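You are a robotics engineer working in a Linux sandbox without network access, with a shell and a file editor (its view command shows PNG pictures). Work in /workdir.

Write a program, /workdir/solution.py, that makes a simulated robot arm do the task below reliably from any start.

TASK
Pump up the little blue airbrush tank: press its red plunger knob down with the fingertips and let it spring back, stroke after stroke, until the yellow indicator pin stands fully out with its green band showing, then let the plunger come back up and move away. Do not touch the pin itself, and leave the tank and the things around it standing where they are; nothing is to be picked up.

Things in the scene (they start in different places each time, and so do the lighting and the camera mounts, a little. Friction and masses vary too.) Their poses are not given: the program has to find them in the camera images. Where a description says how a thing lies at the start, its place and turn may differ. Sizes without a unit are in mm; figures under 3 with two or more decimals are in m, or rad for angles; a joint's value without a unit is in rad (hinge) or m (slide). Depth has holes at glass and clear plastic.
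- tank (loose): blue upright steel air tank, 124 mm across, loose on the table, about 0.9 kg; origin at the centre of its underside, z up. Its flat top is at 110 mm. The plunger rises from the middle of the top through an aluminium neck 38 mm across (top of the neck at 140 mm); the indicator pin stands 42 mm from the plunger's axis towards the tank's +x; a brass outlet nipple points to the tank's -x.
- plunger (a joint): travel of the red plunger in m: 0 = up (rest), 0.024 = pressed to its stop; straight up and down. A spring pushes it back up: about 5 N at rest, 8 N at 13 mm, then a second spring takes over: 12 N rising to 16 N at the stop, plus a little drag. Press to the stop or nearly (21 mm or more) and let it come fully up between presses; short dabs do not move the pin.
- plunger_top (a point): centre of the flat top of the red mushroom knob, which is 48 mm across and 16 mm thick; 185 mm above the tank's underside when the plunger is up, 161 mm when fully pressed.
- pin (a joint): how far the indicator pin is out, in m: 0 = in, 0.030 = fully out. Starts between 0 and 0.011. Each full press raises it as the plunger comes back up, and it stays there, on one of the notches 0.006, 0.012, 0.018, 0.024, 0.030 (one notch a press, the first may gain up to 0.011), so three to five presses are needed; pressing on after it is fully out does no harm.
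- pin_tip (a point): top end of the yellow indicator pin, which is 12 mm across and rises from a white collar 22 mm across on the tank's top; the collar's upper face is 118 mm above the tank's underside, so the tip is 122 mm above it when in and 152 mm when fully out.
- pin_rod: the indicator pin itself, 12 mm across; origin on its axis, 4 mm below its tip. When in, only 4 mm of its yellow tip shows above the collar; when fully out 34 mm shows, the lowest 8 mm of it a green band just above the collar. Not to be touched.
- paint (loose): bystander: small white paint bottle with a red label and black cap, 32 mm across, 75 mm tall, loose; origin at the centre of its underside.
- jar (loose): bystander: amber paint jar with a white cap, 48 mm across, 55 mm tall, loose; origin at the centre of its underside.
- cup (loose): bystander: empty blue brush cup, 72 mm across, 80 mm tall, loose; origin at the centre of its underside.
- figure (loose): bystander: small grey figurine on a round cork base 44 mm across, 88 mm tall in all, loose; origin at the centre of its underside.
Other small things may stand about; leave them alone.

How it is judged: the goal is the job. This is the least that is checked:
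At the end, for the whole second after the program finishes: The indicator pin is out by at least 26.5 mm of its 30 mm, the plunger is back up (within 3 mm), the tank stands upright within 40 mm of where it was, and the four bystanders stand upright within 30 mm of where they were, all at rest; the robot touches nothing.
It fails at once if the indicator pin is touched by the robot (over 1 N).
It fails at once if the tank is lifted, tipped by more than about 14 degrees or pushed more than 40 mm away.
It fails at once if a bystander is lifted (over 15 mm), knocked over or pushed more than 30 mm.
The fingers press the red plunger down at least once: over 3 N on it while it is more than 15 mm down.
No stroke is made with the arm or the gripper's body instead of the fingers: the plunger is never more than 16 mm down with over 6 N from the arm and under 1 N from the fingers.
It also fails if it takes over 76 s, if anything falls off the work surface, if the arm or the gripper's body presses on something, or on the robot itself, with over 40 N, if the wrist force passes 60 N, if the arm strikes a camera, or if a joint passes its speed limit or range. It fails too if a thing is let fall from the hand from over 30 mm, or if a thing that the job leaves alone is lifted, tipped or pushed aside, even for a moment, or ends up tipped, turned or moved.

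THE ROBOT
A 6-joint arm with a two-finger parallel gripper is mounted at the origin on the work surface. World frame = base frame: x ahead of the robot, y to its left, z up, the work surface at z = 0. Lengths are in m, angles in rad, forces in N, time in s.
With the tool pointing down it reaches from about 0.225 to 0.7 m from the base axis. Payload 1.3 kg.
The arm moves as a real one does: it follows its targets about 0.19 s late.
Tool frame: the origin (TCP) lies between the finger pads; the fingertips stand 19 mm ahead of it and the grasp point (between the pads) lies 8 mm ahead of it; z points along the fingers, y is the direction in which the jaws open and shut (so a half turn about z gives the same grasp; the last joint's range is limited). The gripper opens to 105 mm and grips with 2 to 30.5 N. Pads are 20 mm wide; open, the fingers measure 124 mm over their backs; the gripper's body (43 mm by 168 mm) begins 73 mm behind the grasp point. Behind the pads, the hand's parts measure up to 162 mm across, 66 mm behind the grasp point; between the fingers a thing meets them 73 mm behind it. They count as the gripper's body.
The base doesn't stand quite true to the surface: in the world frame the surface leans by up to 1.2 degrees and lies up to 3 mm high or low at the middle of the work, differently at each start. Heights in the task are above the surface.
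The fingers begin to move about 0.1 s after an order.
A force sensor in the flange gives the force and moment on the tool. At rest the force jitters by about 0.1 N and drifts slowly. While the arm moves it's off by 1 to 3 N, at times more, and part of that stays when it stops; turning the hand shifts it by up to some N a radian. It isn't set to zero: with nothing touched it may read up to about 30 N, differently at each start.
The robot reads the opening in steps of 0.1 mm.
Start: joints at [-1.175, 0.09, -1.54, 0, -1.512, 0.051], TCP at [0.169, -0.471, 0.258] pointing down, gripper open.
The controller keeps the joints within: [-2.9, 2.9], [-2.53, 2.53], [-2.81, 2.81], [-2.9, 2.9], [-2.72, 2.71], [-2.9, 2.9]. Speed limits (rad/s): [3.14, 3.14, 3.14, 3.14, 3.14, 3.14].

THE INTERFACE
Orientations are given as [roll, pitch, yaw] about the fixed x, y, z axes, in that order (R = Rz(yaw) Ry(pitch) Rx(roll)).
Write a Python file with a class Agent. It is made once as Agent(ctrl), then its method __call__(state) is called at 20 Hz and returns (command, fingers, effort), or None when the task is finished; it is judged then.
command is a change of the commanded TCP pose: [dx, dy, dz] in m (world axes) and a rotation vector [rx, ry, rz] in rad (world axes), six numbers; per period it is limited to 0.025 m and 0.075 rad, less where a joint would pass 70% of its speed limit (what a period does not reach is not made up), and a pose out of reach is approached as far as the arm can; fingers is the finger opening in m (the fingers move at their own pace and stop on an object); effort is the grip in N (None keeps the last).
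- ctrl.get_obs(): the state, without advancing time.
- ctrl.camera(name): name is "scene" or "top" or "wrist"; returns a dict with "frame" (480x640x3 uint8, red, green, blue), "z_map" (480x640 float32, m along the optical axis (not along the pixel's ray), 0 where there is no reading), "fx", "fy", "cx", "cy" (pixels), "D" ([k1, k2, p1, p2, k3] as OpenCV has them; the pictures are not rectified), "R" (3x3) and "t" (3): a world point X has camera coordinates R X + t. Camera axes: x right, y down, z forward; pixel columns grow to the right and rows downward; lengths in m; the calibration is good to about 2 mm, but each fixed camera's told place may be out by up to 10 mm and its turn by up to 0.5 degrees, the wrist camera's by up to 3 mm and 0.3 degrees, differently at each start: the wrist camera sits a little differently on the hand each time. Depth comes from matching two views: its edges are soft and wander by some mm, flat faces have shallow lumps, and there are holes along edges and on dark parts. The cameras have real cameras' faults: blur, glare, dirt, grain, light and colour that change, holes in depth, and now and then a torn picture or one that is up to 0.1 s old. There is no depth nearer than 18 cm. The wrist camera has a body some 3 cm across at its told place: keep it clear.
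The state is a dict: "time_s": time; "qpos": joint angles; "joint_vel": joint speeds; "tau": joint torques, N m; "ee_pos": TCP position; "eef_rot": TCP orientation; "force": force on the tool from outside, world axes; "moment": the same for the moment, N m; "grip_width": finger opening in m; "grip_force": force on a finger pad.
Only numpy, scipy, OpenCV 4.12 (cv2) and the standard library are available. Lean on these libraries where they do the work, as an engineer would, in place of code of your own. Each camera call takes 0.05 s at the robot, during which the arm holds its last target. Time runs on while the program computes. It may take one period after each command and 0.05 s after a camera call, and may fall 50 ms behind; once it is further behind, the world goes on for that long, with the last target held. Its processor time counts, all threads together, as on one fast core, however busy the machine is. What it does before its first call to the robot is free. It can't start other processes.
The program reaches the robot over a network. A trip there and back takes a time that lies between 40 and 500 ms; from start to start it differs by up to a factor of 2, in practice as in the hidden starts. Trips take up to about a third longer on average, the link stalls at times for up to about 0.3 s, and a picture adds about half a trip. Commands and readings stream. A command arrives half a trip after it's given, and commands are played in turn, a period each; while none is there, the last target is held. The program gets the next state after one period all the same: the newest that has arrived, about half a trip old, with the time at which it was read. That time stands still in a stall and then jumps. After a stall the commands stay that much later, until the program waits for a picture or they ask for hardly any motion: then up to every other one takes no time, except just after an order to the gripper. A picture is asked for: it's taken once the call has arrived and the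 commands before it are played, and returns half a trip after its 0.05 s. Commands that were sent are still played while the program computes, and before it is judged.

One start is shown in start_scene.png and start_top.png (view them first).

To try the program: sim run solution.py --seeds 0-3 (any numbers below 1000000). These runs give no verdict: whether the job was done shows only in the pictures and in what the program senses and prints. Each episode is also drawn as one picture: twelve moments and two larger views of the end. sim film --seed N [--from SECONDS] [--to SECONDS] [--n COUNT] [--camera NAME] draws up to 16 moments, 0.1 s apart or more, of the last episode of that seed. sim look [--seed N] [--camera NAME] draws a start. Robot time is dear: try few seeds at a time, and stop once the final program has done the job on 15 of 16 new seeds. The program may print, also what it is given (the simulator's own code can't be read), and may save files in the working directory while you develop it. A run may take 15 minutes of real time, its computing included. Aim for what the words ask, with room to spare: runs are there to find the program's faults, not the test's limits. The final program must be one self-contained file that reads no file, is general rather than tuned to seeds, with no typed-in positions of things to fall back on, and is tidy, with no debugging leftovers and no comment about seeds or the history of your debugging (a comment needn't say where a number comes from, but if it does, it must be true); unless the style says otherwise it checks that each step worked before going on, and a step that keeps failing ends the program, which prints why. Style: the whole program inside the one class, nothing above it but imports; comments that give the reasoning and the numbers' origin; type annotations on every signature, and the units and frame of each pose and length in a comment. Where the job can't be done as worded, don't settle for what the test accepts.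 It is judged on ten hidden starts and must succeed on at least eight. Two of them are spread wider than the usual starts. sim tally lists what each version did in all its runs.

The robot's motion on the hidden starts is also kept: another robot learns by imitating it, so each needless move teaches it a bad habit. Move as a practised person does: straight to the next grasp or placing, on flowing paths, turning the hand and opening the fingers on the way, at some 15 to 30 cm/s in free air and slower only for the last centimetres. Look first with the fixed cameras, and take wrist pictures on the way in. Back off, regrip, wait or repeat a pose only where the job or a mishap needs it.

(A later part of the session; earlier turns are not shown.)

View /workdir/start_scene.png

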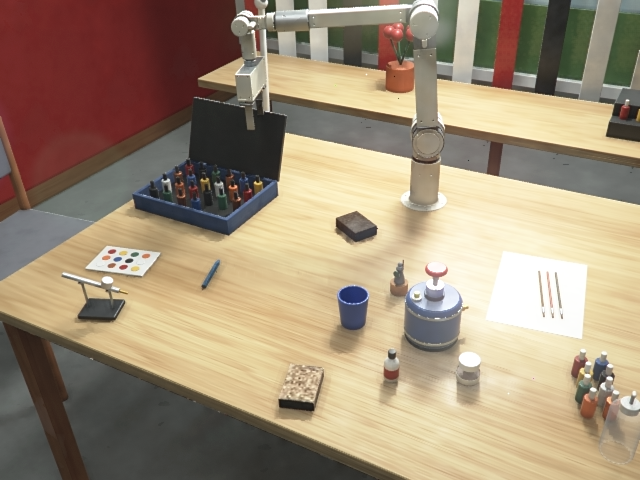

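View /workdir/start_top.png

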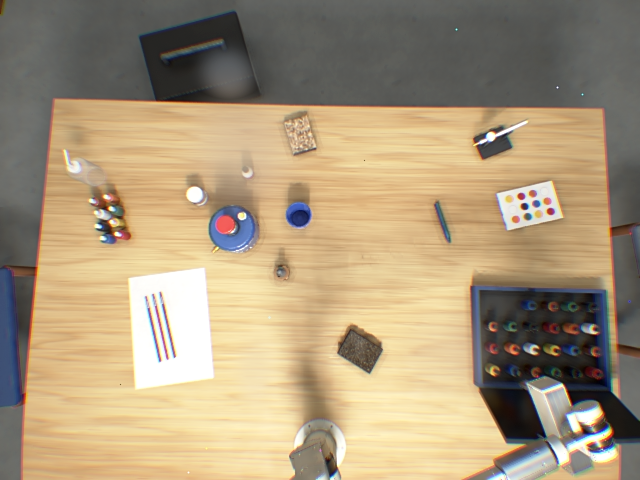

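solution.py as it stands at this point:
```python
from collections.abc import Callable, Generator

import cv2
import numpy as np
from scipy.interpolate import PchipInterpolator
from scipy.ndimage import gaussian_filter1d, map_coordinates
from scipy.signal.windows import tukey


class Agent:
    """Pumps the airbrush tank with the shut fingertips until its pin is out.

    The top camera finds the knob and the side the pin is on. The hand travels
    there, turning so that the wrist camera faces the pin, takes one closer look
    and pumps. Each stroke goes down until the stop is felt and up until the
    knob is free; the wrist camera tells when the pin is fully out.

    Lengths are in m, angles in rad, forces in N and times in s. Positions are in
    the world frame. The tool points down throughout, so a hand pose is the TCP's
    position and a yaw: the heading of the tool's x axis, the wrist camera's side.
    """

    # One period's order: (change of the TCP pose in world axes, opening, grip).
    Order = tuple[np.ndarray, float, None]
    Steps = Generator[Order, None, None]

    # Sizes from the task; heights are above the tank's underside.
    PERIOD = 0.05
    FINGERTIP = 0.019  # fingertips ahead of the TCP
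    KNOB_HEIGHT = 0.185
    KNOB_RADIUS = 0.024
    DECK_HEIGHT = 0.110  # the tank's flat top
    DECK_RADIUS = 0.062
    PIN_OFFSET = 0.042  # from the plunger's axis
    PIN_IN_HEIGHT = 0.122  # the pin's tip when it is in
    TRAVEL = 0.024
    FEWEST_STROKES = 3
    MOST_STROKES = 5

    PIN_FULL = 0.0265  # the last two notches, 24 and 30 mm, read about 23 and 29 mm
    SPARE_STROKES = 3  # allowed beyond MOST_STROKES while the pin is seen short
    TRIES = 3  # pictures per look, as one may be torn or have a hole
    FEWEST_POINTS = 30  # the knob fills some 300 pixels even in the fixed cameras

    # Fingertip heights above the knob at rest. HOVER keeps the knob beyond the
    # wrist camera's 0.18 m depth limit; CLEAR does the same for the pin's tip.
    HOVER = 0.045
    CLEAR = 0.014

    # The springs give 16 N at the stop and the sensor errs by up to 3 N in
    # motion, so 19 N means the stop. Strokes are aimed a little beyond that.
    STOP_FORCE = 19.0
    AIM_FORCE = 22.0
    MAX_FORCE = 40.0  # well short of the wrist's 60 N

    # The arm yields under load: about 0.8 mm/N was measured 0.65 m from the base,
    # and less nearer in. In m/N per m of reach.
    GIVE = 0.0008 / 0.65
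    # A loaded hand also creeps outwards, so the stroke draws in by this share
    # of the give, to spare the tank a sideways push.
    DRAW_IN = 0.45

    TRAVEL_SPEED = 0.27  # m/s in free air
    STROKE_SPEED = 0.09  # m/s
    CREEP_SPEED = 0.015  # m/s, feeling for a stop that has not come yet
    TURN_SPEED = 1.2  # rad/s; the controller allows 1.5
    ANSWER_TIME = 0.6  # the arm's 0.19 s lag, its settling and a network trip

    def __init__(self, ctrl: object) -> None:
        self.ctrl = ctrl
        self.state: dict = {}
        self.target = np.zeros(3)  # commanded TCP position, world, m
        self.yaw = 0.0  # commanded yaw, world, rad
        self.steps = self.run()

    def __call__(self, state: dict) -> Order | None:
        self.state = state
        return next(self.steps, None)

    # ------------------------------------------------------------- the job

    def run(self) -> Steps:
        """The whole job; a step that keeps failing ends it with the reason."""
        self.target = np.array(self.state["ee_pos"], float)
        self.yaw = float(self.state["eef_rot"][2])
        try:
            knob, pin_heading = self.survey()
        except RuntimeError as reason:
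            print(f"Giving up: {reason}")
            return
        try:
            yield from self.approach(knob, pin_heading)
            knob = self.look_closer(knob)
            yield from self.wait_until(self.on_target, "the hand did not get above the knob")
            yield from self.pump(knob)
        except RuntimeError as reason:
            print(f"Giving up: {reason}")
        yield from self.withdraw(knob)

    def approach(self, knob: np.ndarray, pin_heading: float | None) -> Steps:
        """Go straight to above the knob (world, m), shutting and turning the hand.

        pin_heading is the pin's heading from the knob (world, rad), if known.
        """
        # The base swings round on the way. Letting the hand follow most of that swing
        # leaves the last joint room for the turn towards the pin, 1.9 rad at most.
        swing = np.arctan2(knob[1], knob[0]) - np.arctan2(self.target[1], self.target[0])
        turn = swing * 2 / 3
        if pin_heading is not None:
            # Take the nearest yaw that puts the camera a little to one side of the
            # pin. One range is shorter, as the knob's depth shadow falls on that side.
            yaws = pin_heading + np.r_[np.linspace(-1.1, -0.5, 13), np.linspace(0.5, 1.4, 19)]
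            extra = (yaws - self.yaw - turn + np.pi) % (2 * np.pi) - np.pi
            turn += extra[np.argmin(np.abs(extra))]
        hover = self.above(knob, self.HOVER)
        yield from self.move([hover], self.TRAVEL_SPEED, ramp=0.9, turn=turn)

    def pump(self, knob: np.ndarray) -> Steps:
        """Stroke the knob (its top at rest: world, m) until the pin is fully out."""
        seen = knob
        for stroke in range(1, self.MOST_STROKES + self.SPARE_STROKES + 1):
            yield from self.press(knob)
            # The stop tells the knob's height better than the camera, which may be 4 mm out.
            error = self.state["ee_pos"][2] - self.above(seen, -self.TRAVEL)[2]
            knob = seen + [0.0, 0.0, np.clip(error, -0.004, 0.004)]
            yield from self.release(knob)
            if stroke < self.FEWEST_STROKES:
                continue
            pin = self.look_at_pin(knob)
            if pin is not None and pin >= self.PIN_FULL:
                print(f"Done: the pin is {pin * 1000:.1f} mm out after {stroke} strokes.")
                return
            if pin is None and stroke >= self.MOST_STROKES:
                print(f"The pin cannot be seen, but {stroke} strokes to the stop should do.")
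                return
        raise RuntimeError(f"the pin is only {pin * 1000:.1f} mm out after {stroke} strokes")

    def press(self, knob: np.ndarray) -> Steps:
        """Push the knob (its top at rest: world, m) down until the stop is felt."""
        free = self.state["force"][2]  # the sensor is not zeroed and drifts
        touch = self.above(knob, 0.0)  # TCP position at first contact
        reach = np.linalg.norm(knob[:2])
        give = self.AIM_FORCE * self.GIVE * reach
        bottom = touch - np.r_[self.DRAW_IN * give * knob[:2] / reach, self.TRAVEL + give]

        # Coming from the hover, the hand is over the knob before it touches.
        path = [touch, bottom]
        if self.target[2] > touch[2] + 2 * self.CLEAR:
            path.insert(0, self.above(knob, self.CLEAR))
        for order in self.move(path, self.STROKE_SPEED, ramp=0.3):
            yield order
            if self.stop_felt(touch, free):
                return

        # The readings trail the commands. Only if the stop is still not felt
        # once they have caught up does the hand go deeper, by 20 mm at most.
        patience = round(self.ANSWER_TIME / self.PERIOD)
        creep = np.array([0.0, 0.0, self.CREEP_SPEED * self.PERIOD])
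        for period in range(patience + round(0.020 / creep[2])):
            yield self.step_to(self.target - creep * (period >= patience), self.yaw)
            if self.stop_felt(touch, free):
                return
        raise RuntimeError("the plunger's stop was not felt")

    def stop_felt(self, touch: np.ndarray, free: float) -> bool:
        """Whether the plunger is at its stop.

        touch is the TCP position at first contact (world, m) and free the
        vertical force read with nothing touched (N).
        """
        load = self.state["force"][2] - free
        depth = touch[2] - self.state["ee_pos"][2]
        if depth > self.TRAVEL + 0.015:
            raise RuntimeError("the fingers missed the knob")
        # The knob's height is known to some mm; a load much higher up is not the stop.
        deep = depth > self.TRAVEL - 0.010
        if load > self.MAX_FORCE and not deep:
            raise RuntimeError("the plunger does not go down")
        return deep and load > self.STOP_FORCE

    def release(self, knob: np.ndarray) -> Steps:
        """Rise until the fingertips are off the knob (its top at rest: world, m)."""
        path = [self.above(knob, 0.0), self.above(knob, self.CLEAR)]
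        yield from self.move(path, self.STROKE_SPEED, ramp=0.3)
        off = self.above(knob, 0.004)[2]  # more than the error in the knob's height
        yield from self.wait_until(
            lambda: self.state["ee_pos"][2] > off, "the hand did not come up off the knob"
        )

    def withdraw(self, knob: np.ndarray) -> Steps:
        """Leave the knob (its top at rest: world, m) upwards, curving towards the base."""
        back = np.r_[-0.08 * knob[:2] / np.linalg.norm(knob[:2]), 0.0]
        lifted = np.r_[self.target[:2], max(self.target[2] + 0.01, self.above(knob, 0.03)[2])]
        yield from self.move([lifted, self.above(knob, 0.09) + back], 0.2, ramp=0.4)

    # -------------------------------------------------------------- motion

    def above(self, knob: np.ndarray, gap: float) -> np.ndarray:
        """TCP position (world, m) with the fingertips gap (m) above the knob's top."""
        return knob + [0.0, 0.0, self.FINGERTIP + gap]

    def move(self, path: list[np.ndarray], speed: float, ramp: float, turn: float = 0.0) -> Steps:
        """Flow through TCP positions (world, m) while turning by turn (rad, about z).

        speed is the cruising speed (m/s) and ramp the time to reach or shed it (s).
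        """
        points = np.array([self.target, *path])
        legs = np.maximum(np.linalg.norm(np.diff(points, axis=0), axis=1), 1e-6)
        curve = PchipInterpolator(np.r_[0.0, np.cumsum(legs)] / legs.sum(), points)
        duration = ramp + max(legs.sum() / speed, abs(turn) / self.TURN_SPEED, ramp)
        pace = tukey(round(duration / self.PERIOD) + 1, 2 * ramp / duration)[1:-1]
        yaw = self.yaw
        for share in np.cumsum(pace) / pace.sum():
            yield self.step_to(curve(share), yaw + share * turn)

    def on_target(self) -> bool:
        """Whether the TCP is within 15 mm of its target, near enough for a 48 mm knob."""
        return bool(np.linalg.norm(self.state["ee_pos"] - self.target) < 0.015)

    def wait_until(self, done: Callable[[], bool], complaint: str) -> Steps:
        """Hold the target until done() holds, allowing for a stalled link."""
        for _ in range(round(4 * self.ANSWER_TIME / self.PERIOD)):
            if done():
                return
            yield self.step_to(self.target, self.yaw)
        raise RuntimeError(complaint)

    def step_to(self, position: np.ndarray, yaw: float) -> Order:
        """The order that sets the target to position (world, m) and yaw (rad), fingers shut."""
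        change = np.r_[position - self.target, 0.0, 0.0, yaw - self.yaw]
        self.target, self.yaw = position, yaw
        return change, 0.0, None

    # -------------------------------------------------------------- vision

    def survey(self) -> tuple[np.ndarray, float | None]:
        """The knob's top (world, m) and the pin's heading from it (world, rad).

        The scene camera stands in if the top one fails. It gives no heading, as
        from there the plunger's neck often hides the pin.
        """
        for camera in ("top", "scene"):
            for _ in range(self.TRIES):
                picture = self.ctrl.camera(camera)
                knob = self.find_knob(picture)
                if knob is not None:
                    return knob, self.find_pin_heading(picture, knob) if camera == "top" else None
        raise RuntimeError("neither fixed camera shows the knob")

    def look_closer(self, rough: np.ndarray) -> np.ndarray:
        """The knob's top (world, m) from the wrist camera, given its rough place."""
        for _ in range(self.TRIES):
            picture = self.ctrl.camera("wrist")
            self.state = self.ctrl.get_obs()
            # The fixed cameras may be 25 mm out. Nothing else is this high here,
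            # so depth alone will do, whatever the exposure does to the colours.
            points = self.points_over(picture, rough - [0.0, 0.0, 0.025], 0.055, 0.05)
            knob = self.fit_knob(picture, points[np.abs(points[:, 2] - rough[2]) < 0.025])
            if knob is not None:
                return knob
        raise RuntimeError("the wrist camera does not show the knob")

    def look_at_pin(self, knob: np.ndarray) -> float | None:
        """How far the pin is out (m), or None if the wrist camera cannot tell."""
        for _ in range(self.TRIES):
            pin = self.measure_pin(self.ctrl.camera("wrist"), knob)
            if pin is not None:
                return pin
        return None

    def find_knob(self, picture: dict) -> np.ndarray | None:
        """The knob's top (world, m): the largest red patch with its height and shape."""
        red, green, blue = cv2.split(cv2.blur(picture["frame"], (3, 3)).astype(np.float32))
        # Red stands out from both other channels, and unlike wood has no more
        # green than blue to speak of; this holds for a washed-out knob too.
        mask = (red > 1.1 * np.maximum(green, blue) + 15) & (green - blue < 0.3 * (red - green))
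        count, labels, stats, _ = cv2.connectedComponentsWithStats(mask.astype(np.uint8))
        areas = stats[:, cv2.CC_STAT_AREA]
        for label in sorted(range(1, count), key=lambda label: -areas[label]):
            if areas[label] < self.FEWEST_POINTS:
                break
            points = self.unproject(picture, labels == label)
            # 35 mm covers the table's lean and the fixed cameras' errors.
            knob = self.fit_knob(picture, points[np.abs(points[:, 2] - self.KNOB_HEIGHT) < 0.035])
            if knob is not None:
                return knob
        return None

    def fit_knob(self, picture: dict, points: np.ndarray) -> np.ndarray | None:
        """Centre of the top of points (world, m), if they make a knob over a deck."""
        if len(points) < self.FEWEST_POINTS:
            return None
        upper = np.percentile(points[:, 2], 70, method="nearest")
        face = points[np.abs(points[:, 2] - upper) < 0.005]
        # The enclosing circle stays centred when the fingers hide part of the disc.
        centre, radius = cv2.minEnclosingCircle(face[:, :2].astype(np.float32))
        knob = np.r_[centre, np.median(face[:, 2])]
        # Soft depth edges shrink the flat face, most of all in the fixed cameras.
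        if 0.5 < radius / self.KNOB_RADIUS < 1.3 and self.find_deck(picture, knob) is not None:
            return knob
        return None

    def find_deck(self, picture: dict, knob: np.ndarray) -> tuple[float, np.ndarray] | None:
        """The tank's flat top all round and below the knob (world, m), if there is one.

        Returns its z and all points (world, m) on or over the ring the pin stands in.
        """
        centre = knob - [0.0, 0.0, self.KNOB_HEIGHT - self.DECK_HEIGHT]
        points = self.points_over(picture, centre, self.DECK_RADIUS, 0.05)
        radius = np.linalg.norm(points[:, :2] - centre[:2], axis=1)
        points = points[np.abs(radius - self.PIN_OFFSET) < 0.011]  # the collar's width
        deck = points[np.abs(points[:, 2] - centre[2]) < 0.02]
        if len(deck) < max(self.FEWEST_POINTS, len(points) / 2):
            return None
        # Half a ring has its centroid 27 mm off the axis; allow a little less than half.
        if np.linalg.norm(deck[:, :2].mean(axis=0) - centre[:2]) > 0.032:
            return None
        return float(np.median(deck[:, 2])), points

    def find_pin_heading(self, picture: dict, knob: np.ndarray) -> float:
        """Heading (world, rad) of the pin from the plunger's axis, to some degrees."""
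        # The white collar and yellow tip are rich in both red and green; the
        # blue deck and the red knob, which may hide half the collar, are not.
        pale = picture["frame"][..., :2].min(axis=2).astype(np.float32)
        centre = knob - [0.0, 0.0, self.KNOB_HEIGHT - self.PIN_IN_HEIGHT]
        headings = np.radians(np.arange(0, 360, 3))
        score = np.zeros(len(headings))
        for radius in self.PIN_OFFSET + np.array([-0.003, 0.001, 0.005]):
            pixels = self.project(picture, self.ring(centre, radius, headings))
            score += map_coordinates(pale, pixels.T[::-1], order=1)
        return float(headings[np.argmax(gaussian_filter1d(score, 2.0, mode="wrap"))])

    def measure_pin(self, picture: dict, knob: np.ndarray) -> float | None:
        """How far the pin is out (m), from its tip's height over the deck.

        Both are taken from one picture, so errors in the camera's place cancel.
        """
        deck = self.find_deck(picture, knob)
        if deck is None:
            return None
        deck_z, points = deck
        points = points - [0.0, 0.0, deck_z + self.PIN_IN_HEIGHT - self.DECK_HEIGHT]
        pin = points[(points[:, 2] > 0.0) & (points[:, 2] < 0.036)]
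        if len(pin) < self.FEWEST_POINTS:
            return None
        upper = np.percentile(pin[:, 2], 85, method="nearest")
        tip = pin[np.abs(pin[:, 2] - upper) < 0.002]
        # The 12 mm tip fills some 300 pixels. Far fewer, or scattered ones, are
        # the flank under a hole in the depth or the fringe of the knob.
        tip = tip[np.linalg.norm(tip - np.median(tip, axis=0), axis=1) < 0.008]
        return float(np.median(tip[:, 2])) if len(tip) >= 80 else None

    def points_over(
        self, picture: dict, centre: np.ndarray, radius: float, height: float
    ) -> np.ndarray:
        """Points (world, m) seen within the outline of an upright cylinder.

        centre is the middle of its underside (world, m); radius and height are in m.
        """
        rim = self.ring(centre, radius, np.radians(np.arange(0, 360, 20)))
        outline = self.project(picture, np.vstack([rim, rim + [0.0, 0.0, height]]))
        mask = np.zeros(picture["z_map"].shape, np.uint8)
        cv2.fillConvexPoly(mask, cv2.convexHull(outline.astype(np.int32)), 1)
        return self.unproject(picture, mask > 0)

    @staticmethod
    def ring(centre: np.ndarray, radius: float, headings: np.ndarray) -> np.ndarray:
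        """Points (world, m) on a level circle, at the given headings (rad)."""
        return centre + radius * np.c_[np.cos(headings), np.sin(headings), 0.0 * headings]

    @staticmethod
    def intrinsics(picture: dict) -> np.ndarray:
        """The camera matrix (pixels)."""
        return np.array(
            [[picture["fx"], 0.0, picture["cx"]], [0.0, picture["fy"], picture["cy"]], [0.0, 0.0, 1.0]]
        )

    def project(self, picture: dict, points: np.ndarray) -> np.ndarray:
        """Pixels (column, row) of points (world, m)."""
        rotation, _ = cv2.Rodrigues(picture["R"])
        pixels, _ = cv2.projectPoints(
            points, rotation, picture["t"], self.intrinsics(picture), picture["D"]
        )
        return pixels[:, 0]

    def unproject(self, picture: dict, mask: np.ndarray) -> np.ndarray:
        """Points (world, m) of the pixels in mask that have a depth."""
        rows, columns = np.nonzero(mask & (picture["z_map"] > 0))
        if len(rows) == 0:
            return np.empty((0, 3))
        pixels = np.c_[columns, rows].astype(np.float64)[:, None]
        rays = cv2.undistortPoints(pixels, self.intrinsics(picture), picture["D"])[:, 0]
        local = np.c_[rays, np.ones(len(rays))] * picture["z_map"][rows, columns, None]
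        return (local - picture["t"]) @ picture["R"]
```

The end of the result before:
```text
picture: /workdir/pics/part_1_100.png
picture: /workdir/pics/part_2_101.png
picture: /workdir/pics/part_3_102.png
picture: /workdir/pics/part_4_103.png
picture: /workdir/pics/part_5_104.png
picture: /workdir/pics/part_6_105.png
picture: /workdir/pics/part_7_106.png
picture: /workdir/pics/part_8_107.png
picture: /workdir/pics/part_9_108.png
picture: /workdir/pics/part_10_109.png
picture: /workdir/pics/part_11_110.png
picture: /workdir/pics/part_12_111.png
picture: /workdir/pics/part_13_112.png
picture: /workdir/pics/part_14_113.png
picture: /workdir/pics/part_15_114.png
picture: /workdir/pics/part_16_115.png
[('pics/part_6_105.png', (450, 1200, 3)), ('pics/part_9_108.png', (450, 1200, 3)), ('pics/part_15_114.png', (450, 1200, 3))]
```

```bash
cd /workdir; python3 - <<'E'
import cv2,numpy as np
T=[]
for i,s in enumerate(range(100,116)):
    im=cv2.imread(f'pics/part_{i+1}_{s}.png').astype(int)
    d=np.clip(128+3*(im[:,600:]-im[:,:600]),0,255).astype('u1')[170:350,170:450]
    d=cv2.resize(d,(476,306));cv2.putText(d,str(s),(5,25),0,.8,(0,255,0),2);T.append(d)
cv2.imwrite('pics/z.png',np.vstack([np.hstack(T[i:i+4]) for i in range(0,16,4)]))
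E
```

View /workdir/pics/z.png

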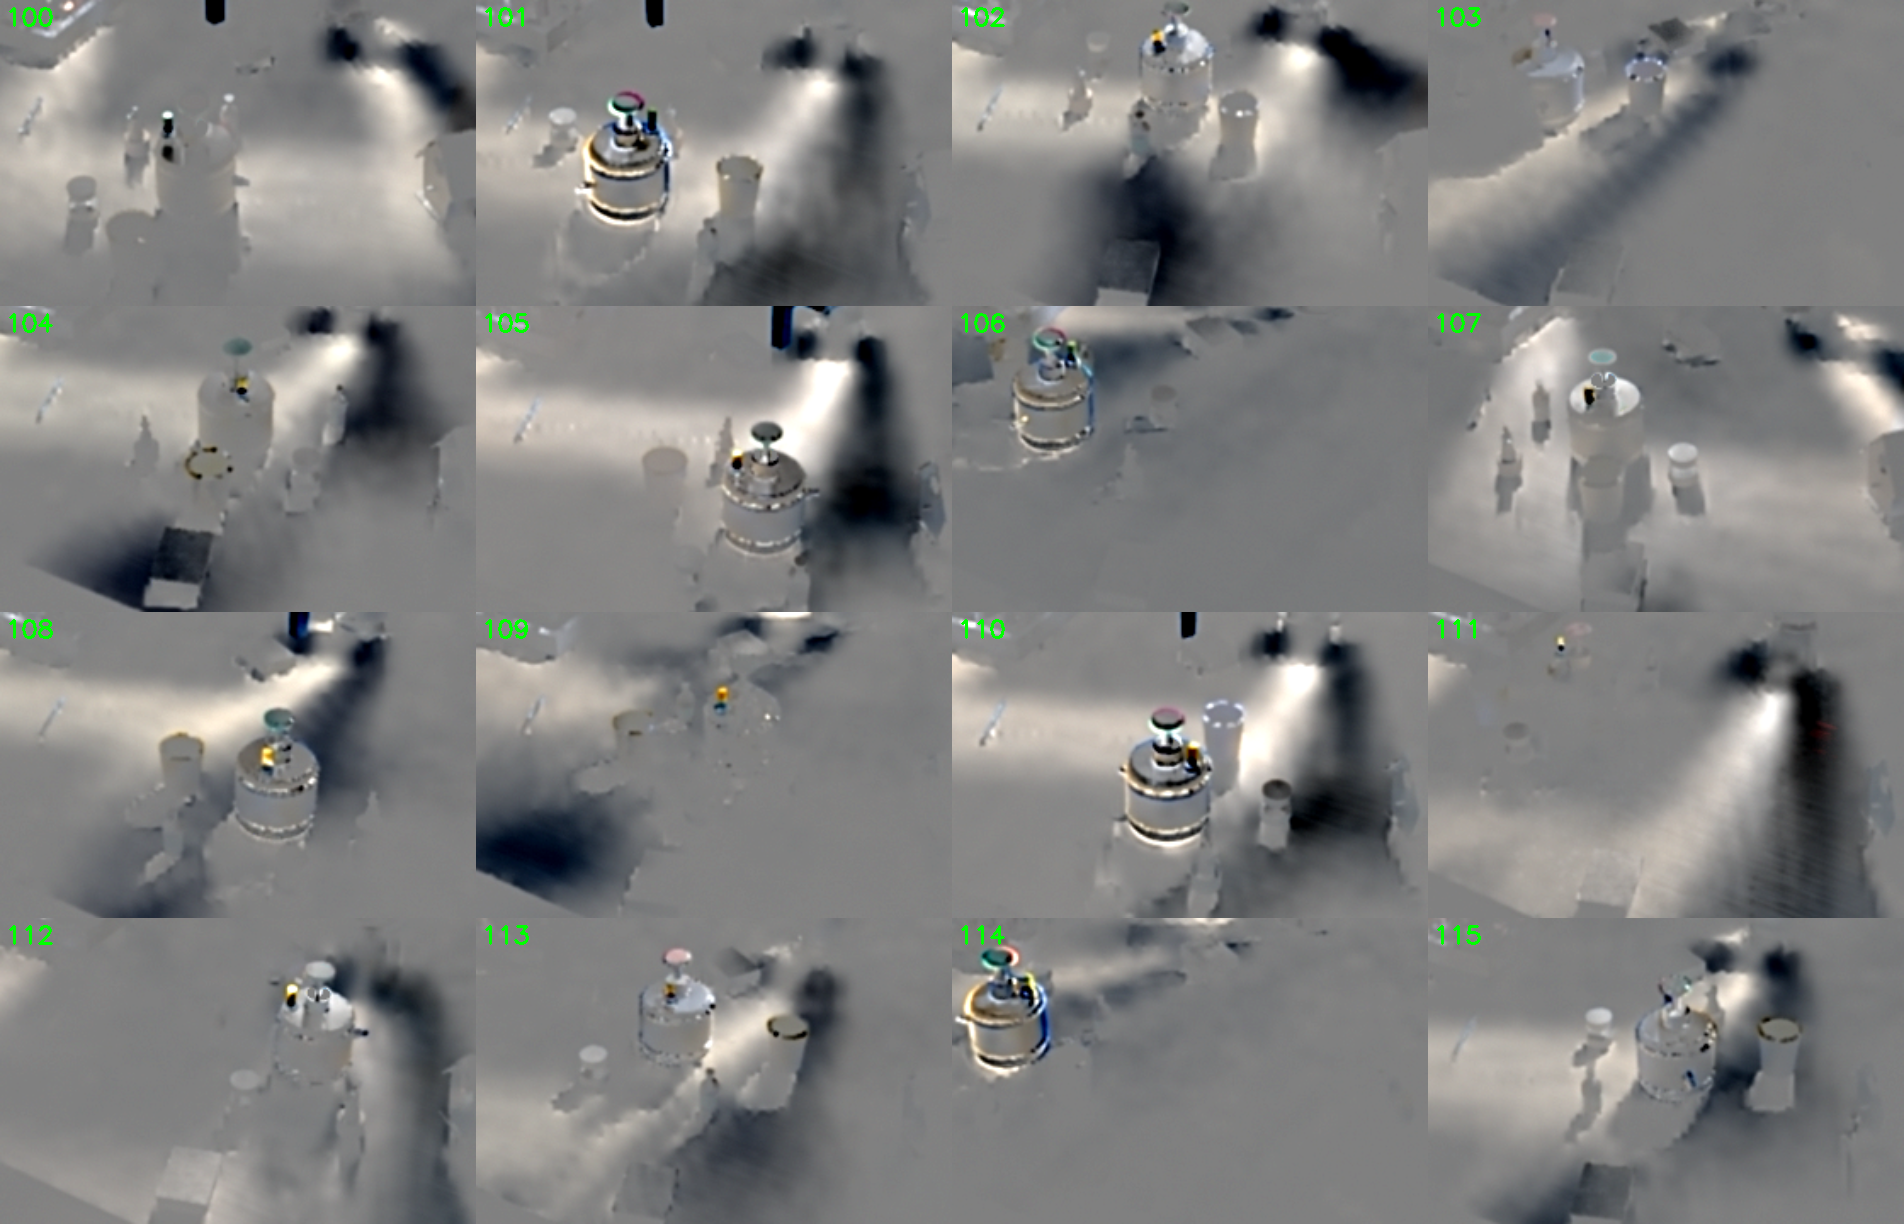

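```bash
cd /workdir; cat solution.py devtail.py > dev.py; sim run dev.py --seeds 114; cat > tr.py <<'E'
import pickle,sys,numpy as np
for f in sys.argv[1:]:
    log,pics,kn=pickle.load(open(f,'rb'));u=kn[:2]/np.linalg.norm(kn[:2]);print(f,np.linalg.norm(kn[:2]))
    zc=np.array([l[1][2] for l in log])-kn[2]-.019;i0=np.argmax(zc<.03);F0=log[i0][0]['force']
    for st,p,_ in log[i0+40:i0+88]:
        F=st['force']-F0
        print('%5.2f cmd z%6.1f r%5.1f | z%6.1f r%5.1f | Fz%5.1f Fr%5.1f'%(st['time_s'],(p[2]-kn[2]-.019)*1e3,(p[:2]-kn[:2])@u*1e3,(st['ee_pos'][2]-kn[2]-.019)*1e3,(st['ee_pos'][:2]-kn[:2])@u*1e3,F[2],F[:2]@u))
E
python3 tr.py runs/3.pkl runs/0.pkl runs_a/1.pkl
```

```text
seed 114: ran (14.49 s)
  peaks (forces smoothed over 0.04 s; joint_speed as a share of its limit): {'wrist_N': 24.73, 'joint_speed': 0.26}
  printed:
    knob [ 0.6489 -0.2779  0.1856] hover [ 0.6373 -0.2906  0.2514] yaw 0.78
    pin 0.022016933364879823
    pin 0.02827353312706636
    Done: the pin is 28.3 mm out after 4 strokes.
    log 3
seed 114 drawn, picture: /workdir/pics/film_36_114.png
1 run
runs/3.pkl 0.7059269222755296
 5.42 cmd z  15.3 r  0.0 | z   0.3 r -0.7 | Fz  3.1 Fr -3.0
 5.48 cmd z  15.3 r  0.0 | z   3.7 r -0.3 | Fz -0.5 Fr  0.2
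 5.53 cmd z  15.0 r  0.0 | z   5.6 r -0.4 | Fz -0.9 Fr -0.4
 5.58 cmd z  13.9 r  0.0 | z   8.4 r -0.3 | Fz -0.9 Fr -0.6
 5.62 cmd z  11.6 r  0.0 | z  10.3 r -0.2 | Fz -0.0 Fr -0.7
 5.67 cmd z   8.3 r  0.0 | z  12.3 r  0.0 | Fz -0.2 Fr -0.5
 5.73 cmd z   4.2 r  0.0 | z  13.8 r  0.2 | Fz -0.3 Fr  0.3
 5.77 cmd z  -0.3 r -0.0 | z  14.4 r  0.2 | Fz -0.5 Fr  0.2
 5.83 cmd z  -4.7 r -0.2 | z  14.8 r  0.3 | Fz -0.1 Fr  0.4
 5.83 cmd z  -9.1 r -0.6 | z  14.8 r  0.3 | Fz -0.1 Fr  0.3
 5.92 cmd z -13.5 r -1.2 | z  14.8 r  0.7 | Fz  0.6 Fr  0.1
 5.97 cmd z -17.9 r -1.9 | z  13.4 r  1.4 | Fz  0.8 Fr  0.3
 6.03 cmd z -22.3 r -2.8 | z  10.2 r  1.5 | Fz  0.7 Fr  0.1
 6.08 cmd z -26.7 r -3.9 | z   5.7 r  1.3 | Fz  0.7 Fr -0.4
 6.12 cmd z -31.1 r -5.1 | z   0.7 r  1.0 | Fz  3.9 Fr  0.4
 6.18 cmd z -35.1 r -6.3 | z  -3.4 r  1.1 | Fz  6.0 Fr -0.9
 6.23 cmd z -38.3 r -7.4 | z  -6.4 r  1.0 | Fz  5.8 Fr  0.1
 6.28 cmd z -40.5 r -8.1 | z  -9.1 r  1.0 | Fz  7.7 Fr  1.8
 6.33 cmd z -41.5 r -8.5 | z -12.6 r  1.0 | Fz 11.7 Fr  1.9
 6.38 cmd z -41.8 r -8.6 | z -14.5 r  0.9 | Fz 12.6 Fr  1.9
 6.43 cmd z -41.8 r -8.6 | z -16.7 r  0.8 | Fz 14.1 Fr  3.5
 6.47 cmd z -41.8 r -8.6 | z -18.8 r  0.7 | Fz 14.3 Fr  4.8
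 6.51 cmd z -41.8 r -8.6 | z -20.5 r  0.3 | Fz 15.3 Fr  4.6
 6.58 cmd z -41.5 r -8.5 | z -22.7 r -0.3 | Fz 22.6 Fr  4.2
 6.62 cmd z -40.5 r -8.1 | z -22.7 r -0.4 | Fz 20.0 Fr  3.7
 6.67 cmd z -38.3 r -7.4 | z -22.7 r -0.4 | Fz 21.7 Fr  3.2
 6.72 cmd z -35.1 r -6.3 | z -22.7 r -0.5 | Fz 22.1 Fr  3.0
 6.78 cmd z -31.1 r -5.1 | z -22.7 r -0.5 | Fz 22.5 Fr  3.1
 6.83 cmd z -26.7 r -3.9 | z -22.7 r -0.5 | Fz 22.6 Fr  2.8
 6.88 cmd z -22.3 r -2.8 | z -22.7 r -0.5 | Fz 22.2 Fr  2.9
 6.93 cmd z -17.9 r -1.9 | z -22.7 r -0.5 | Fz 21.9 Fr  3.3
 6.97 cmd z -13.5 r -1.2 | z -22.6 r -0.6 | Fz 15.0 Fr  5.8
 7.03 cmd z  -9.1 r -0.6 | z -22.0 r -1.4 | Fz 13.9 Fr  3.8
 7.08 cmd z  -4.7 r -0.2 | z -20.7 r -1.4 | Fz 12.7 Fr  3.5
 7.13 cmd z  -0.3 r -0.0 | z -18.1 r -1.3 | Fz 10.9 Fr  1.6
 7.17 cmd z   4.2 r  0.0 | z -16.5 r -1.2 | Fz  9.7 Fr  0.7
 7.23 cmd z   8.3 r  0.0 | z -13.7 r -1.2 | Fz  8.6 Fr -0.1
 7.28 cmd z  11.6 r  0.0 | z -11.1 r -1.1 | Fz  6.3 Fr -1.7
 7.33 cmd z  13.9 r  0.0 | z  -8.5 r -1.0 | Fz  5.0 Fr -2.6
 7.37 cmd z  15.0 r  0.0 | z  -6.5 r -1.0 | Fz  4.1 Fr -2.6
 7.43 cmd z  15.3 r  0.0 | z  -2.0 r -1.0 | Fz  4.0 Fr -2.6
 7.46 cmd z  15.3 r  0.0 | z  -0.2 r -1.0 | Fz  2.8 Fr -3.3
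 7.53 cmd z  15.3 r  0.0 | z   3.8 r -0.4 | Fz -0.5 Fr -0.1
 7.58 cmd z  15.0 r  0.0 | z   6.1 r -0.4 | Fz -0.4 Fr -0.2
 7.62 cmd z  13.9 r  0.0 | z   8.1 r -0.3 | Fz -0.8 Fr -0.3
 7.68 cmd z  11.6 r  0.0 | z  11.1 r -0.1 | Fz -0.1 Fr -0.3
 7.72 cmd z   8.3 r  0.0 | z  12.6 r  0.1 | Fz -0.1 Fr -0.2
 7.78 cmd z   4.1 r  0.0 | z  13.9 r  0.2 | Fz -0.5 Fr -0.7
runs/0.pkl 0.5496966184609969
 6.08 cmd z  11.4 r  0.0 | z  -1.6 r -0.5 | Fz  1.9 Fr  0.1
 6.14 cmd z  11.4 r  0.0 | z   0.6 r -1.3 | Fz  0.5 Fr  0.6
 6.17 cmd z  11.1 r  0.0 | z   1.9 r -1.5 | Fz  0.1 Fr  0.4
 6.24 cmd z  10.0 r  0.0 | z   4.4 r -1.2 | Fz  1.0 Fr  0.5
 6.28 cmd z   7.8 r  0.0 | z   5.6 r -1.0 | Fz  1.1 Fr  0.1
 6.33 cmd z   4.4 r  0.0 | z   6.6 r -0.8 | Fz  0.2 Fr  0.2
 6.38 cmd z   0.3 r  0.0 | z   7.2 r -0.7 | Fz  0.1 Fr  0.1
 6.42 cmd z  -4.2 r -0.0 | z   7.7 r -0.5 | Fz  0.3 Fr -0.3
 6.48 cmd z  -8.6 r -0.2 | z   8.2 r -0.4 | Fz -0.1 Fr -0.2
 6.54 cmd z -13.0 r -0.6 | z   8.6 r -0.4 | Fz -0.2 Fr -0.6
 6.59 cmd z -17.4 r -1.1 | z   8.7 r  0.0 | Fz -0.3 Fr -0.4
 6.63 cmd z -21.9 r -1.8 | z   8.7 r  0.9 | Fz  0.1 Fr -0.3
 6.67 cmd z -26.3 r -2.7 | z   8.0 r  1.4 | Fz  0.5 Fr -0.0
 6.74 cmd z -30.7 r -3.7 | z   4.2 r  1.5 | Fz  1.0 Fr  0.7
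 6.78 cmd z -34.7 r -4.8 | z   1.3 r  1.2 | Fz  1.5 Fr  0.3
 6.84 cmd z -38.0 r -5.7 | z  -3.0 r  0.7 | Fz  4.4 Fr  1.0
 6.89 cmd z -40.1 r -6.3 | z  -5.9 r  0.6 | Fz  6.7 Fr -1.0
 6.94 cmd z -41.2 r -6.6 | z  -9.3 r  0.5 | Fz  8.0 Fr -0.1
 6.99 cmd z -41.5 r -6.7 | z -13.0 r  0.4 | Fz  8.6 Fr  0.1
 7.04 cmd z -41.5 r -6.7 | z -16.5 r  0.3 | Fz 13.2 Fr -0.6
 7.08 cmd z -41.5 r -6.7 | z -18.9 r  0.3 | Fz 14.3 Fr -0.9
 7.14 cmd z -41.5 r -6.7 | z -22.5 r  0.1 | Fz 14.9 Fr  0.9
 7.17 cmd z -41.5 r -6.7 | z -24.3 r  0.1 | Fz 16.5 Fr  1.0
 7.23 cmd z -41.2 r -6.6 | z -26.6 r  0.0 | Fz 24.3 Fr -0.2
 7.29 cmd z -40.1 r -6.3 | z -26.6 r  0.0 | Fz 24.0 Fr -2.2
 7.33 cmd z -38.0 r -5.7 | z -26.6 r  0.0 | Fz 25.7 Fr -3.0
 7.37 cmd z -34.7 r -4.8 | z -26.6 r  0.0 | Fz 26.1 Fr -3.7
 7.44 cmd z -30.7 r -3.7 | z -26.6 r  0.0 | Fz 27.0 Fr -4.1
 7.48 cmd z -26.3 r -2.7 | z -26.6 r  0.0 | Fz 26.9 Fr -4.3
 7.54 cmd z -21.9 r -1.8 | z -26.6 r -0.0 | Fz 26.6 Fr -3.9
 7.59 cmd z -17.4 r -1.1 | z -26.6 r -0.0 | Fz 26.7 Fr -4.2
 7.62 cmd z -13.0 r -0.6 | z -26.6 r -0.0 | Fz 25.8 Fr -2.8
 7.68 cmd z  -8.6 r -0.2 | z -26.5 r -0.1 | Fz 15.7 Fr  2.0
 7.74 cmd z  -4.2 r -0.0 | z -24.9 r -0.1 | Fz 14.2 Fr  3.6
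 7.78 cmd z   0.3 r  0.0 | z -23.2 r -0.0 | Fz 13.0 Fr  2.8
 7.84 cmd z   4.4 r  0.0 | z -19.5 r  0.1 | Fz 10.0 Fr  2.2
 7.88 cmd z   7.8 r  0.0 | z -17.1 r  0.2 | Fz  9.5 Fr  2.0
 7.94 cmd z  10.0 r  0.0 | z -13.6 r  0.3 | Fz  6.9 Fr  2.5
 7.99 cmd z  11.1 r  0.0 | z -10.4 r  0.4 | Fz  5.3 Fr  2.1
 8.03 cmd z  11.4 r  0.0 | z  -7.5 r  0.4 | Fz  4.6 Fr  2.0
 8.09 cmd z  11.4 r  0.0 | z  -3.6 r  0.5 | Fz  4.6 Fr  2.6
 8.13 cmd z  11.4 r  0.0 | z  -1.4 r -0.2 | Fz  0.4 Fr -0.7
 8.19 cmd z  11.4 r  0.0 | z   0.8 r -1.4 | Fz  0.3 Fr  0.1
 8.24 cmd z  11.1 r  0.0 | z   3.2 r -1.6 | Fz -0.3 Fr  0.7
 8.29 cmd z  10.0 r  0.0 | z   5.5 r -1.3 | Fz -0.0 Fr -0.1
 8.34 cmd z   7.8 r  0.0 | z   7.3 r -1.0 | Fz  0.5 Fr -0.3
 8.39 cmd z   4.4 r  0.0 | z   8.7 r -0.7 | Fz  0.1 Fr -0.1
 8.43 cmd z   0.3 r  0.0 | z   9.4 r -0.6 | Fz  0.4 Fr  0.3
runs_a/1.pkl 0.6459200618000246
 6.18 cmd z  14.0 r  0.0 | z   3.9 r -0.9 | Fz -0.2 Fr  0.5
 6.23 cmd z  13.7 r  0.0 | z   6.4 r -0.9 | Fz -0.4 Fr  0.2
 6.28 cmd z  12.5 r  0.0 | z   8.5 r -0.7 | Fz -0.4 Fr  0.1
 6.33 cmd z  10.1 r  0.0 | z  11.1 r -0.4 | Fz  0.1 Fr  0.3
 6.38 cmd z   6.6 r  0.0 | z  12.6 r -0.2 | Fz -0.0 Fr  0.7
 6.43 cmd z   2.3 r  0.0 | z  13.5 r -0.1 | Fz -0.1 Fr  0.3
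 6.48 cmd z  -2.3 r -0.0 | z  13.9 r -0.0 | Fz  0.0 Fr  0.3
 6.53 cmd z  -6.9 r -0.1 | z  13.9 r  0.0 | Fz  0.1 Fr  0.3
 6.58 cmd z -11.5 r -0.4 | z  13.7 r  0.0 | Fz  0.1 Fr  0.2
 6.62 cmd z -16.0 r -0.8 | z  13.5 r  0.6 | Fz  0.4 Fr -0.1
 6.67 cmd z -20.6 r -1.2 | z  12.7 r  1.3 | Fz  0.5 Fr  0.8
 6.72 cmd z -25.2 r -1.8 | z  10.1 r  1.6 | Fz  0.9 Fr  0.7
 6.78 cmd z -29.7 r -2.4 | z   4.7 r  1.3 | Fz  0.4 Fr -0.2
 6.83 cmd z -34.0 r -3.1 | z   0.8 r  1.0 | Fz  0.4 Fr  1.1
 6.88 cmd z -37.5 r -3.7 | z  -3.5 r  0.9 | Fz  7.1 Fr -0.3
 6.92 cmd z -39.9 r -4.1 | z  -6.5 r  0.9 | Fz  7.6 Fr -1.7
 6.98 cmd z -41.1 r -4.3 | z -11.2 r  0.8 | Fz  7.8 Fr -0.7
 7.03 cmd z -41.4 r -4.3 | z -14.9 r  0.8 | Fz 12.7 Fr -1.1
 7.08 cmd z -41.4 r -4.3 | z -17.7 r  0.8 | Fz 14.5 Fr -2.2
 7.12 cmd z -41.4 r -4.3 | z -21.3 r  0.7 | Fz 16.4 Fr -2.3
 7.18 cmd z -41.1 r -4.3 | z -24.4 r  0.7 | Fz 24.7 Fr -4.1
 7.23 cmd z -39.9 r -4.1 | z -24.5 r  0.7 | Fz 25.4 Fr -6.4
 7.28 cmd z -37.5 r -3.7 | z -24.5 r  0.7 | Fz 28.3 Fr -7.8
 7.33 cmd z -34.0 r -3.1 | z -24.5 r  0.8 | Fz 28.6 Fr -7.8
 7.38 cmd z -29.7 r -2.4 | z -24.5 r  1.2 | Fz 29.2 Fr -7.5
 7.42 cmd z -25.2 r -1.8 | z -24.5 r  1.2 | Fz 29.0 Fr -8.0
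 7.47 cmd z -20.6 r -1.2 | z -24.5 r  1.2 | Fz 28.4 Fr -7.5
 7.53 cmd z -16.0 r -0.8 | z -24.5 r  1.2 | Fz 28.5 Fr -7.6
 7.58 cmd z -11.5 r -0.4 | z -24.4 r  1.2 | Fz 23.2 Fr -3.8
 7.63 cmd z  -6.9 r -0.1 | z -24.2 r  1.1 | Fz 13.7 Fr  1.2
 7.67 cmd z  -2.3 r -0.0 | z -23.1 r  1.1 | Fz 13.3 Fr  2.1
 7.73 cmd z   2.3 r  0.0 | z -20.0 r  1.1 | Fz 10.4 Fr  2.2
 7.78 cmd z   6.6 r  0.0 | z -17.3 r  1.2 | Fz  8.7 Fr  3.1
 7.83 cmd z  10.1 r  0.0 | z -14.3 r  1.2 | Fz  8.2 Fr  2.9
 7.88 cmd z  12.5 r  0.0 | z -11.3 r  1.2 | Fz  6.4 Fr  3.4
 7.92 cmd z  13.7 r  0.0 | z  -8.5 r  1.3 | Fz  5.2 Fr  3.7
 7.98 cmd z  14.0 r  0.0 | z  -4.2 r  1.3 | Fz  4.4 Fr  3.2
 8.03 cmd z  14.0 r  0.0 | z  -0.5 r  1.1 | Fz  3.5 Fr  3.6
 8.07 cmd z  14.0 r  0.0 | z   1.1 r -0.0 | Fz -0.3 Fr  0.0
 8.12 cmd z  14.0 r  0.0 | z   3.2 r -1.0 | Fz -0.3 Fr  0.2
 8.18 cmd z  13.7 r  0.0 | z   5.5 r -1.2 | Fz -0.3 Fr  0.2
 8.22 cmd z  12.5 r  0.0 | z   8.0 r -0.9 | Fz  0.6 Fr -0.0
 8.28 cmd z  10.1 r  0.0 | z  10.2 r -0.6 | Fz  0.0 Fr  0.3
 8.32 cmd z   6.6 r  0.0 | z  11.3 r -0.4 | Fz  0.6 Fr  0.2
 8.38 cmd z   2.3 r  0.0 | z  12.2 r -0.3 | Fz -0.2 Fr  0.2
 8.43 cmd z  -2.3 r -0.0 | z  12.7 r -0.2 | Fz  0.1 Fr  0.1
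 8.48 cmd z  -6.9 r -0.1 | z  12.8 r -0.1 | Fz  0.1 Fr  0.2
 8.53 cmd z -11.5 r -0.4 | z  12.8 r -0.1 | Fz  0.0 Fr -0.1
```

```bash
cd /workdir; python3 - <<'E'
s=open('solution.py').read()
def rep(a,b):
    global s
    assert s.count(a)==1,a
    s=s.replace(a,b)
rep("""    # A loaded hand also creeps outwards, so the stroke draws in by this share
    # of the give, to spare the tank a sideways push.
    DRAW_IN = 0.45
""","""    # A loaded hand also yields outwards and would slide the tank along. Drawing the
    # stroke's end this far towards the base about balances the measured side force.
    DRAW_IN = 0.006
""")
rep("self.DRAW_IN * give * knob[:2]","self.DRAW_IN * knob[:2]")
rep("    # Sizes from the task; heights are above the tank's underside.\n    PERIOD = 0.05\n","    PERIOD = 0.05\n\n    # Figures from the task; heights are above the tank's underside.\n")
open('solution.py','w').write(s)
E
sim run solution.py --seeds 114; sim run solution.py --seeds 101; sim tally | tail -1
```

```text
seed 114: ran (14.43 s)
  peaks (forces smoothed over 0.04 s; joint_speed as a share of its limit): {'wrist_N': 28.05, 'joint_speed': 0.25}
  printed:
    Done: the pin is 28.1 mm out after 4 strokes.
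seed 114 drawn, picture: /workdir/pics/film_37_114.png
1 run
seed 101: ran (17.97 s)
  peaks (forces smoothed over 0.04 s; joint_speed as a share of its limit): {'wrist_N': 25.7, 'joint_speed': 0.3}
  printed:
    Done: the pin is 27.9 mm out after 5 strokes.
seed 101 drawn, picture: /workdir/pics/film_38_101.png
1 run
version 10, solution.py as it stands: 2 runs, on seeds 101,114; peak wrist force 28 N, highest fall 0 mm, largest shift of a thing to be left alone 0 mm
```

```bash
cd /workdir; sim run solution.py --seeds 200-207 | grep -v -e drawn -e printed; sim tally | tail -1; sim run solution.py --seeds 208-215 | grep -v -e drawn -e printed; sim tally | tail -1
python3 - <<'E'
import cv2,glob,numpy as np
fs=sorted(glob.glob('pics/film_*_2[01][0-9].png'),key=lambda f:f[-7:]);T=[]
for f in fs:
    t=cv2.resize(cv2.imread(f)[675:,:600],(480,360),interpolation=cv2.INTER_AREA);cv2.putText(t,f[-7:-4],(5,350),0,.7,(0,255,0),2);T.append(t)
cv2.imwrite('pics/ends.png',np.vstack([np.hstack(T[i:i+4]) for i in range(0,16,4)]))
E
```

View /workdir/pics/ends.png

```text
seed 200: ran (12.97 s, 0.13 s of it while the program computed)
  peaks (forces smoothed over 0.04 s; joint_speed as a share of its limit): {'wrist_N': 30.28, 'joint_speed': 0.2}
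    Done: the pin is 29.6 mm out after 3 strokes.
seed 201: ran (15.86 s, 0.56 s of it while the program computed)
  peaks (forces smoothed over 0.04 s; joint_speed as a share of its limit): {'wrist_N': 33.64, 'joint_speed': 0.22}
    Done: the pin is 28.4 mm out after 4 strokes.
seed 202: ran (16.58 s, 0.45 s of it while the program computed)
  peaks (forces smoothed over 0.04 s; joint_speed as a share of its limit): {'wrist_N': 33.35, 'joint_speed': 0.2}
    Done: the pin is 29.0 mm out after 4 strokes.
seed 203: ran (13.54 s, 0.37 s of it while the program computed)
  peaks (forces smoothed over 0.04 s; joint_speed as a share of its limit): {'wrist_N': 34.11, 'joint_speed': 0.29}
    Done: the pin is 28.1 mm out after 3 strokes.
seed 204: ran (14.22 s)
  peaks (forces smoothed over 0.04 s; joint_speed as a share of its limit): {'wrist_N': 31.55, 'joint_speed': 0.22}
    Done: the pin is 28.9 mm out after 3 strokes.
seed 205: ran (16.12 s, 0.07 s of it while the program computed)
  peaks (forces smoothed over 0.04 s; joint_speed as a share of its limit): {'wrist_N': 31.95, 'joint_speed': 0.19}
    Done: the pin is 28.9 mm out after 4 strokes.
seed 206: ran (15.56 s)
  peaks (forces smoothed over 0.04 s; joint_speed as a share of its limit): {'wrist_N': 30.18, 'joint_speed': 0.24}
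    Done: the pin is 28.3 mm out after 4 strokes.
seed 207: ran (15.71 s)
  peaks (forces smoothed over 0.04 s; joint_speed as a share of its limit): {'wrist_N': 27.45, 'joint_speed': 0.26}
    Done: the pin is 29.6 mm out after 4 strokes.
8 run
version 10, solution.py as it stands: 10 runs, on seeds 101,114,200-207; peak wrist force 34 N, highest fall 0 mm, largest shift of a thing to be left alone 1 mm
seed 208: ran (13.82 s, 0.08 s of it while the program computed)
  peaks (forces smoothed over 0.04 s; joint_speed as a share of its limit): {'wrist_N': 25.5, 'joint_speed': 0.27}
    Done: the pin is 29.5 mm out after 3 strokes.
seed 209: ran (15.27 s, 0.06 s of it while the program computed)
  peaks (forces smoothed over 0.04 s; joint_speed as a share of its limit): {'wrist_N': 29.97, 'joint_speed': 0.2}
    Done: the pin is 29.1 mm out after 4 strokes.
seed 210: ran (15.74 s, 0.48 s of it while the program computed)
  peaks (forces smoothed over 0.04 s; joint_speed as a share of its limit): {'wrist_N': 34.37, 'joint_speed': 0.21}
    Done: the pin is 29.1 mm out after 4 strokes.
seed 211: ran (15.92 s)
  peaks (forces smoothed over 0.04 s; joint_speed as a share of its limit): {'wrist_N': 28.41, 'joint_speed': 0.25}
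    Done: the pin is 29.6 mm out after 4 strokes.
seed 212: ran (16.6 s, 0.36 s of it while the program computed)
  peaks (forces smoothed over 0.04 s; joint_speed as a share of its limit): {'wrist_N': 29.93, 'joint_speed': 0.22}
    Done: the pin is 28.9 mm out after 4 strokes.
seed 213: ran (14.35 s, 0.22 s of it while the program computed)
  peaks (forces smoothed over 0.04 s; joint_speed as a share of its limit): {'wrist_N': 30.42, 'joint_speed': 0.23}
    Done: the pin is 28.4 mm out after 3 strokes.
seed 214: ran (14.49 s, 0.68 s of it while the program computed)
  peaks (forces smoothed over 0.04 s; joint_speed as a share of its limit): {'wrist_N': 27.09, 'joint_speed': 0.25}
    Done: the pin is 28.9 mm out after 3 strokes.
seed 215: ran (15.38 s, 0.26 s of it while the program computed)
  peaks (forces smoothed over 0.04 s; joint_speed as a share of its limit): {'wrist_N': 30.67, 'joint_speed': 0.19}
    Done: the pin is 28.7 mm out after 4 strokes.
8 run
version 10, solution.py as it stands: 18 runs, on seeds 101,114,200-215; peak wrist force 34 N, highest fall 0 mm, largest shift of a thing to be left alone 1 mm
```

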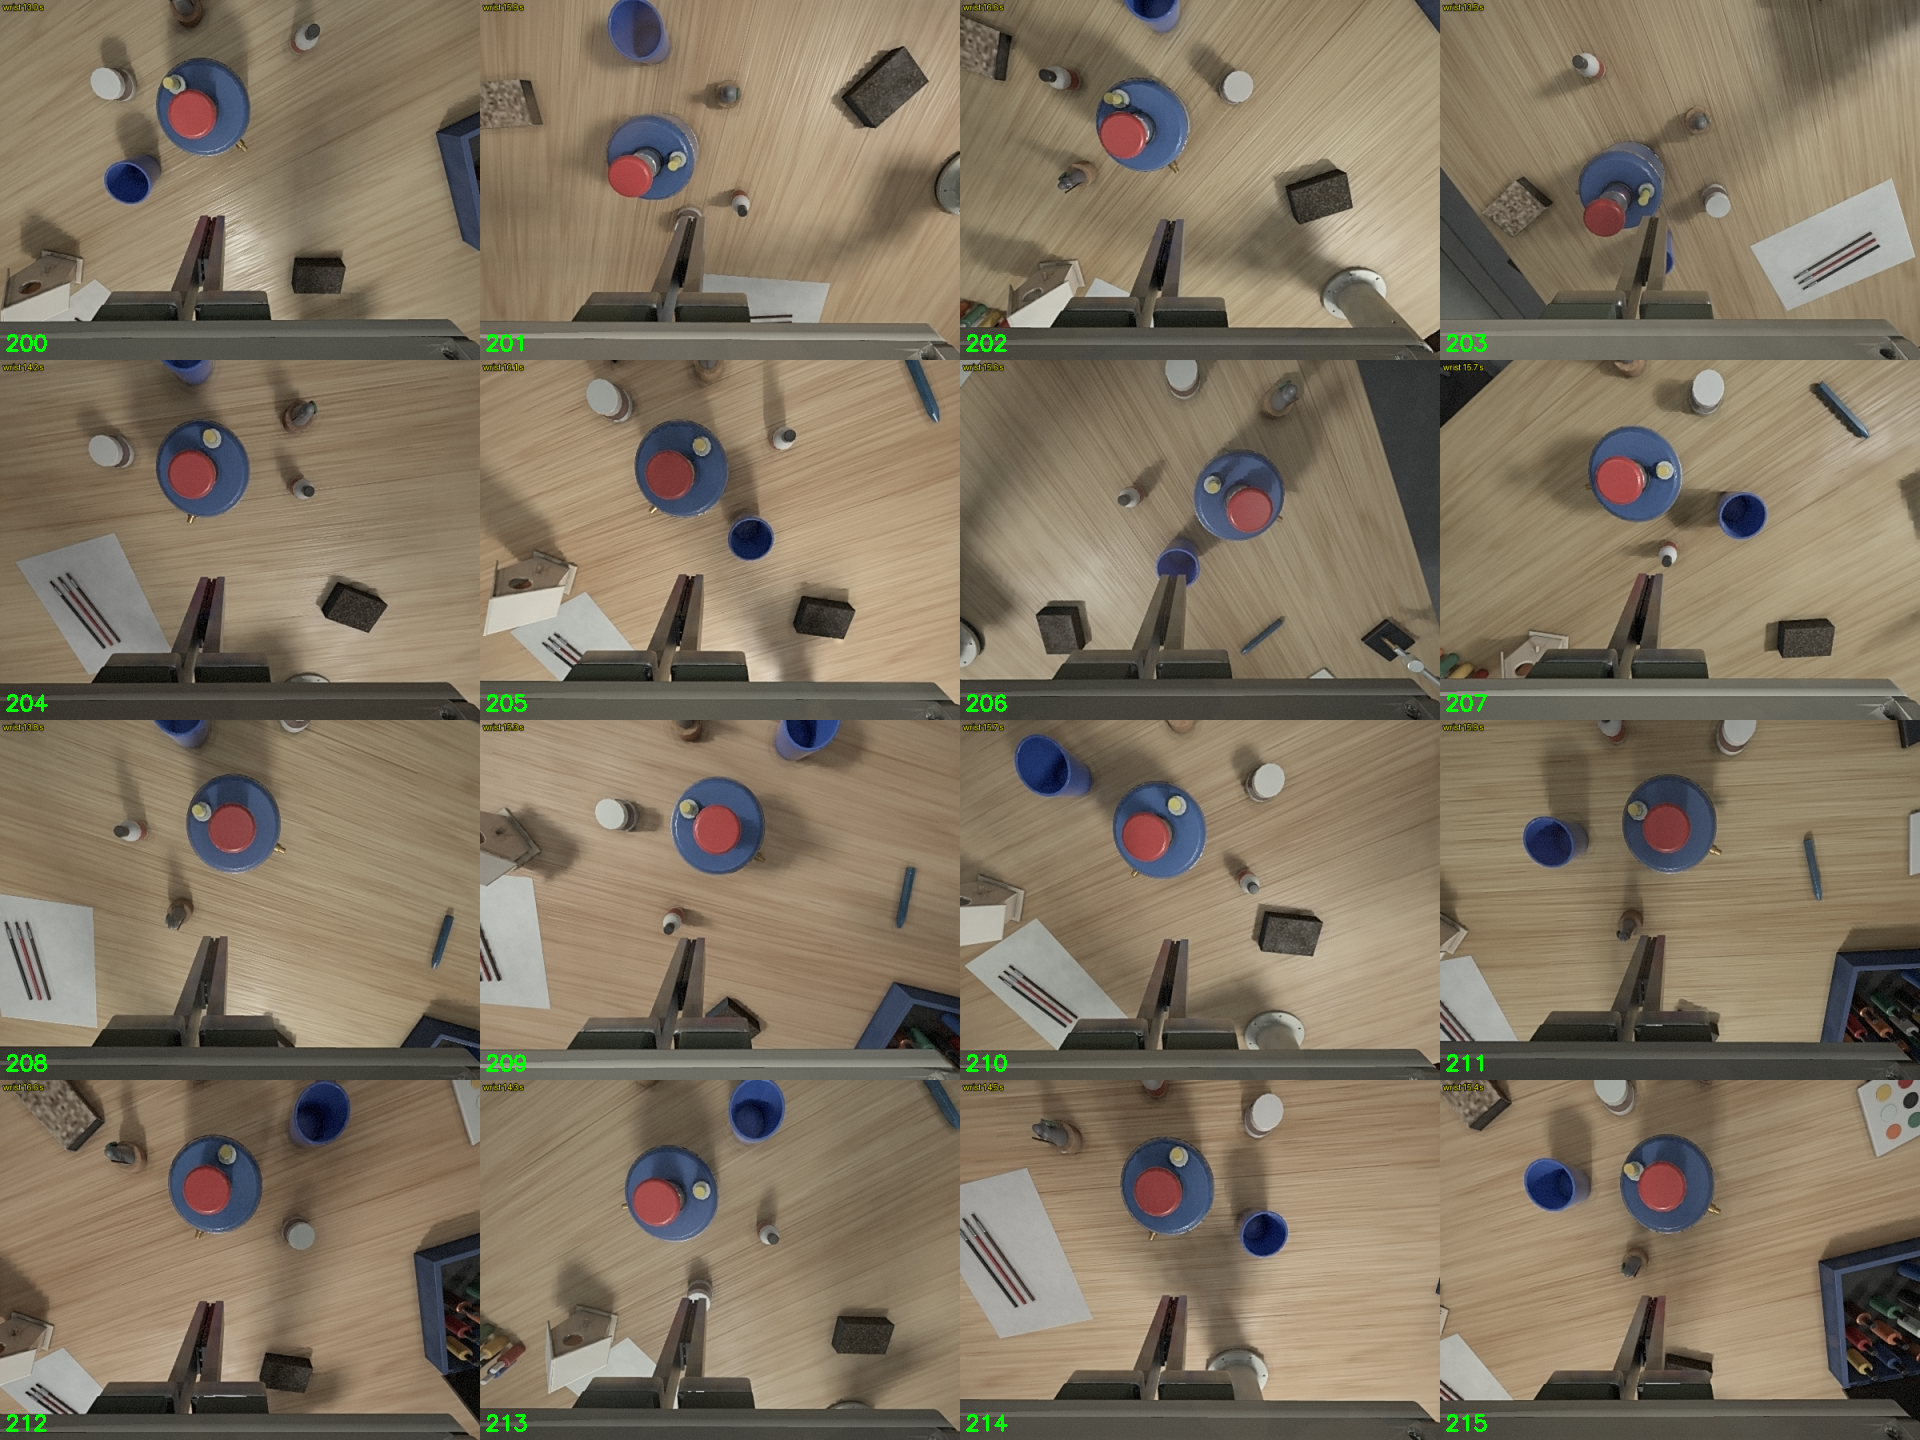

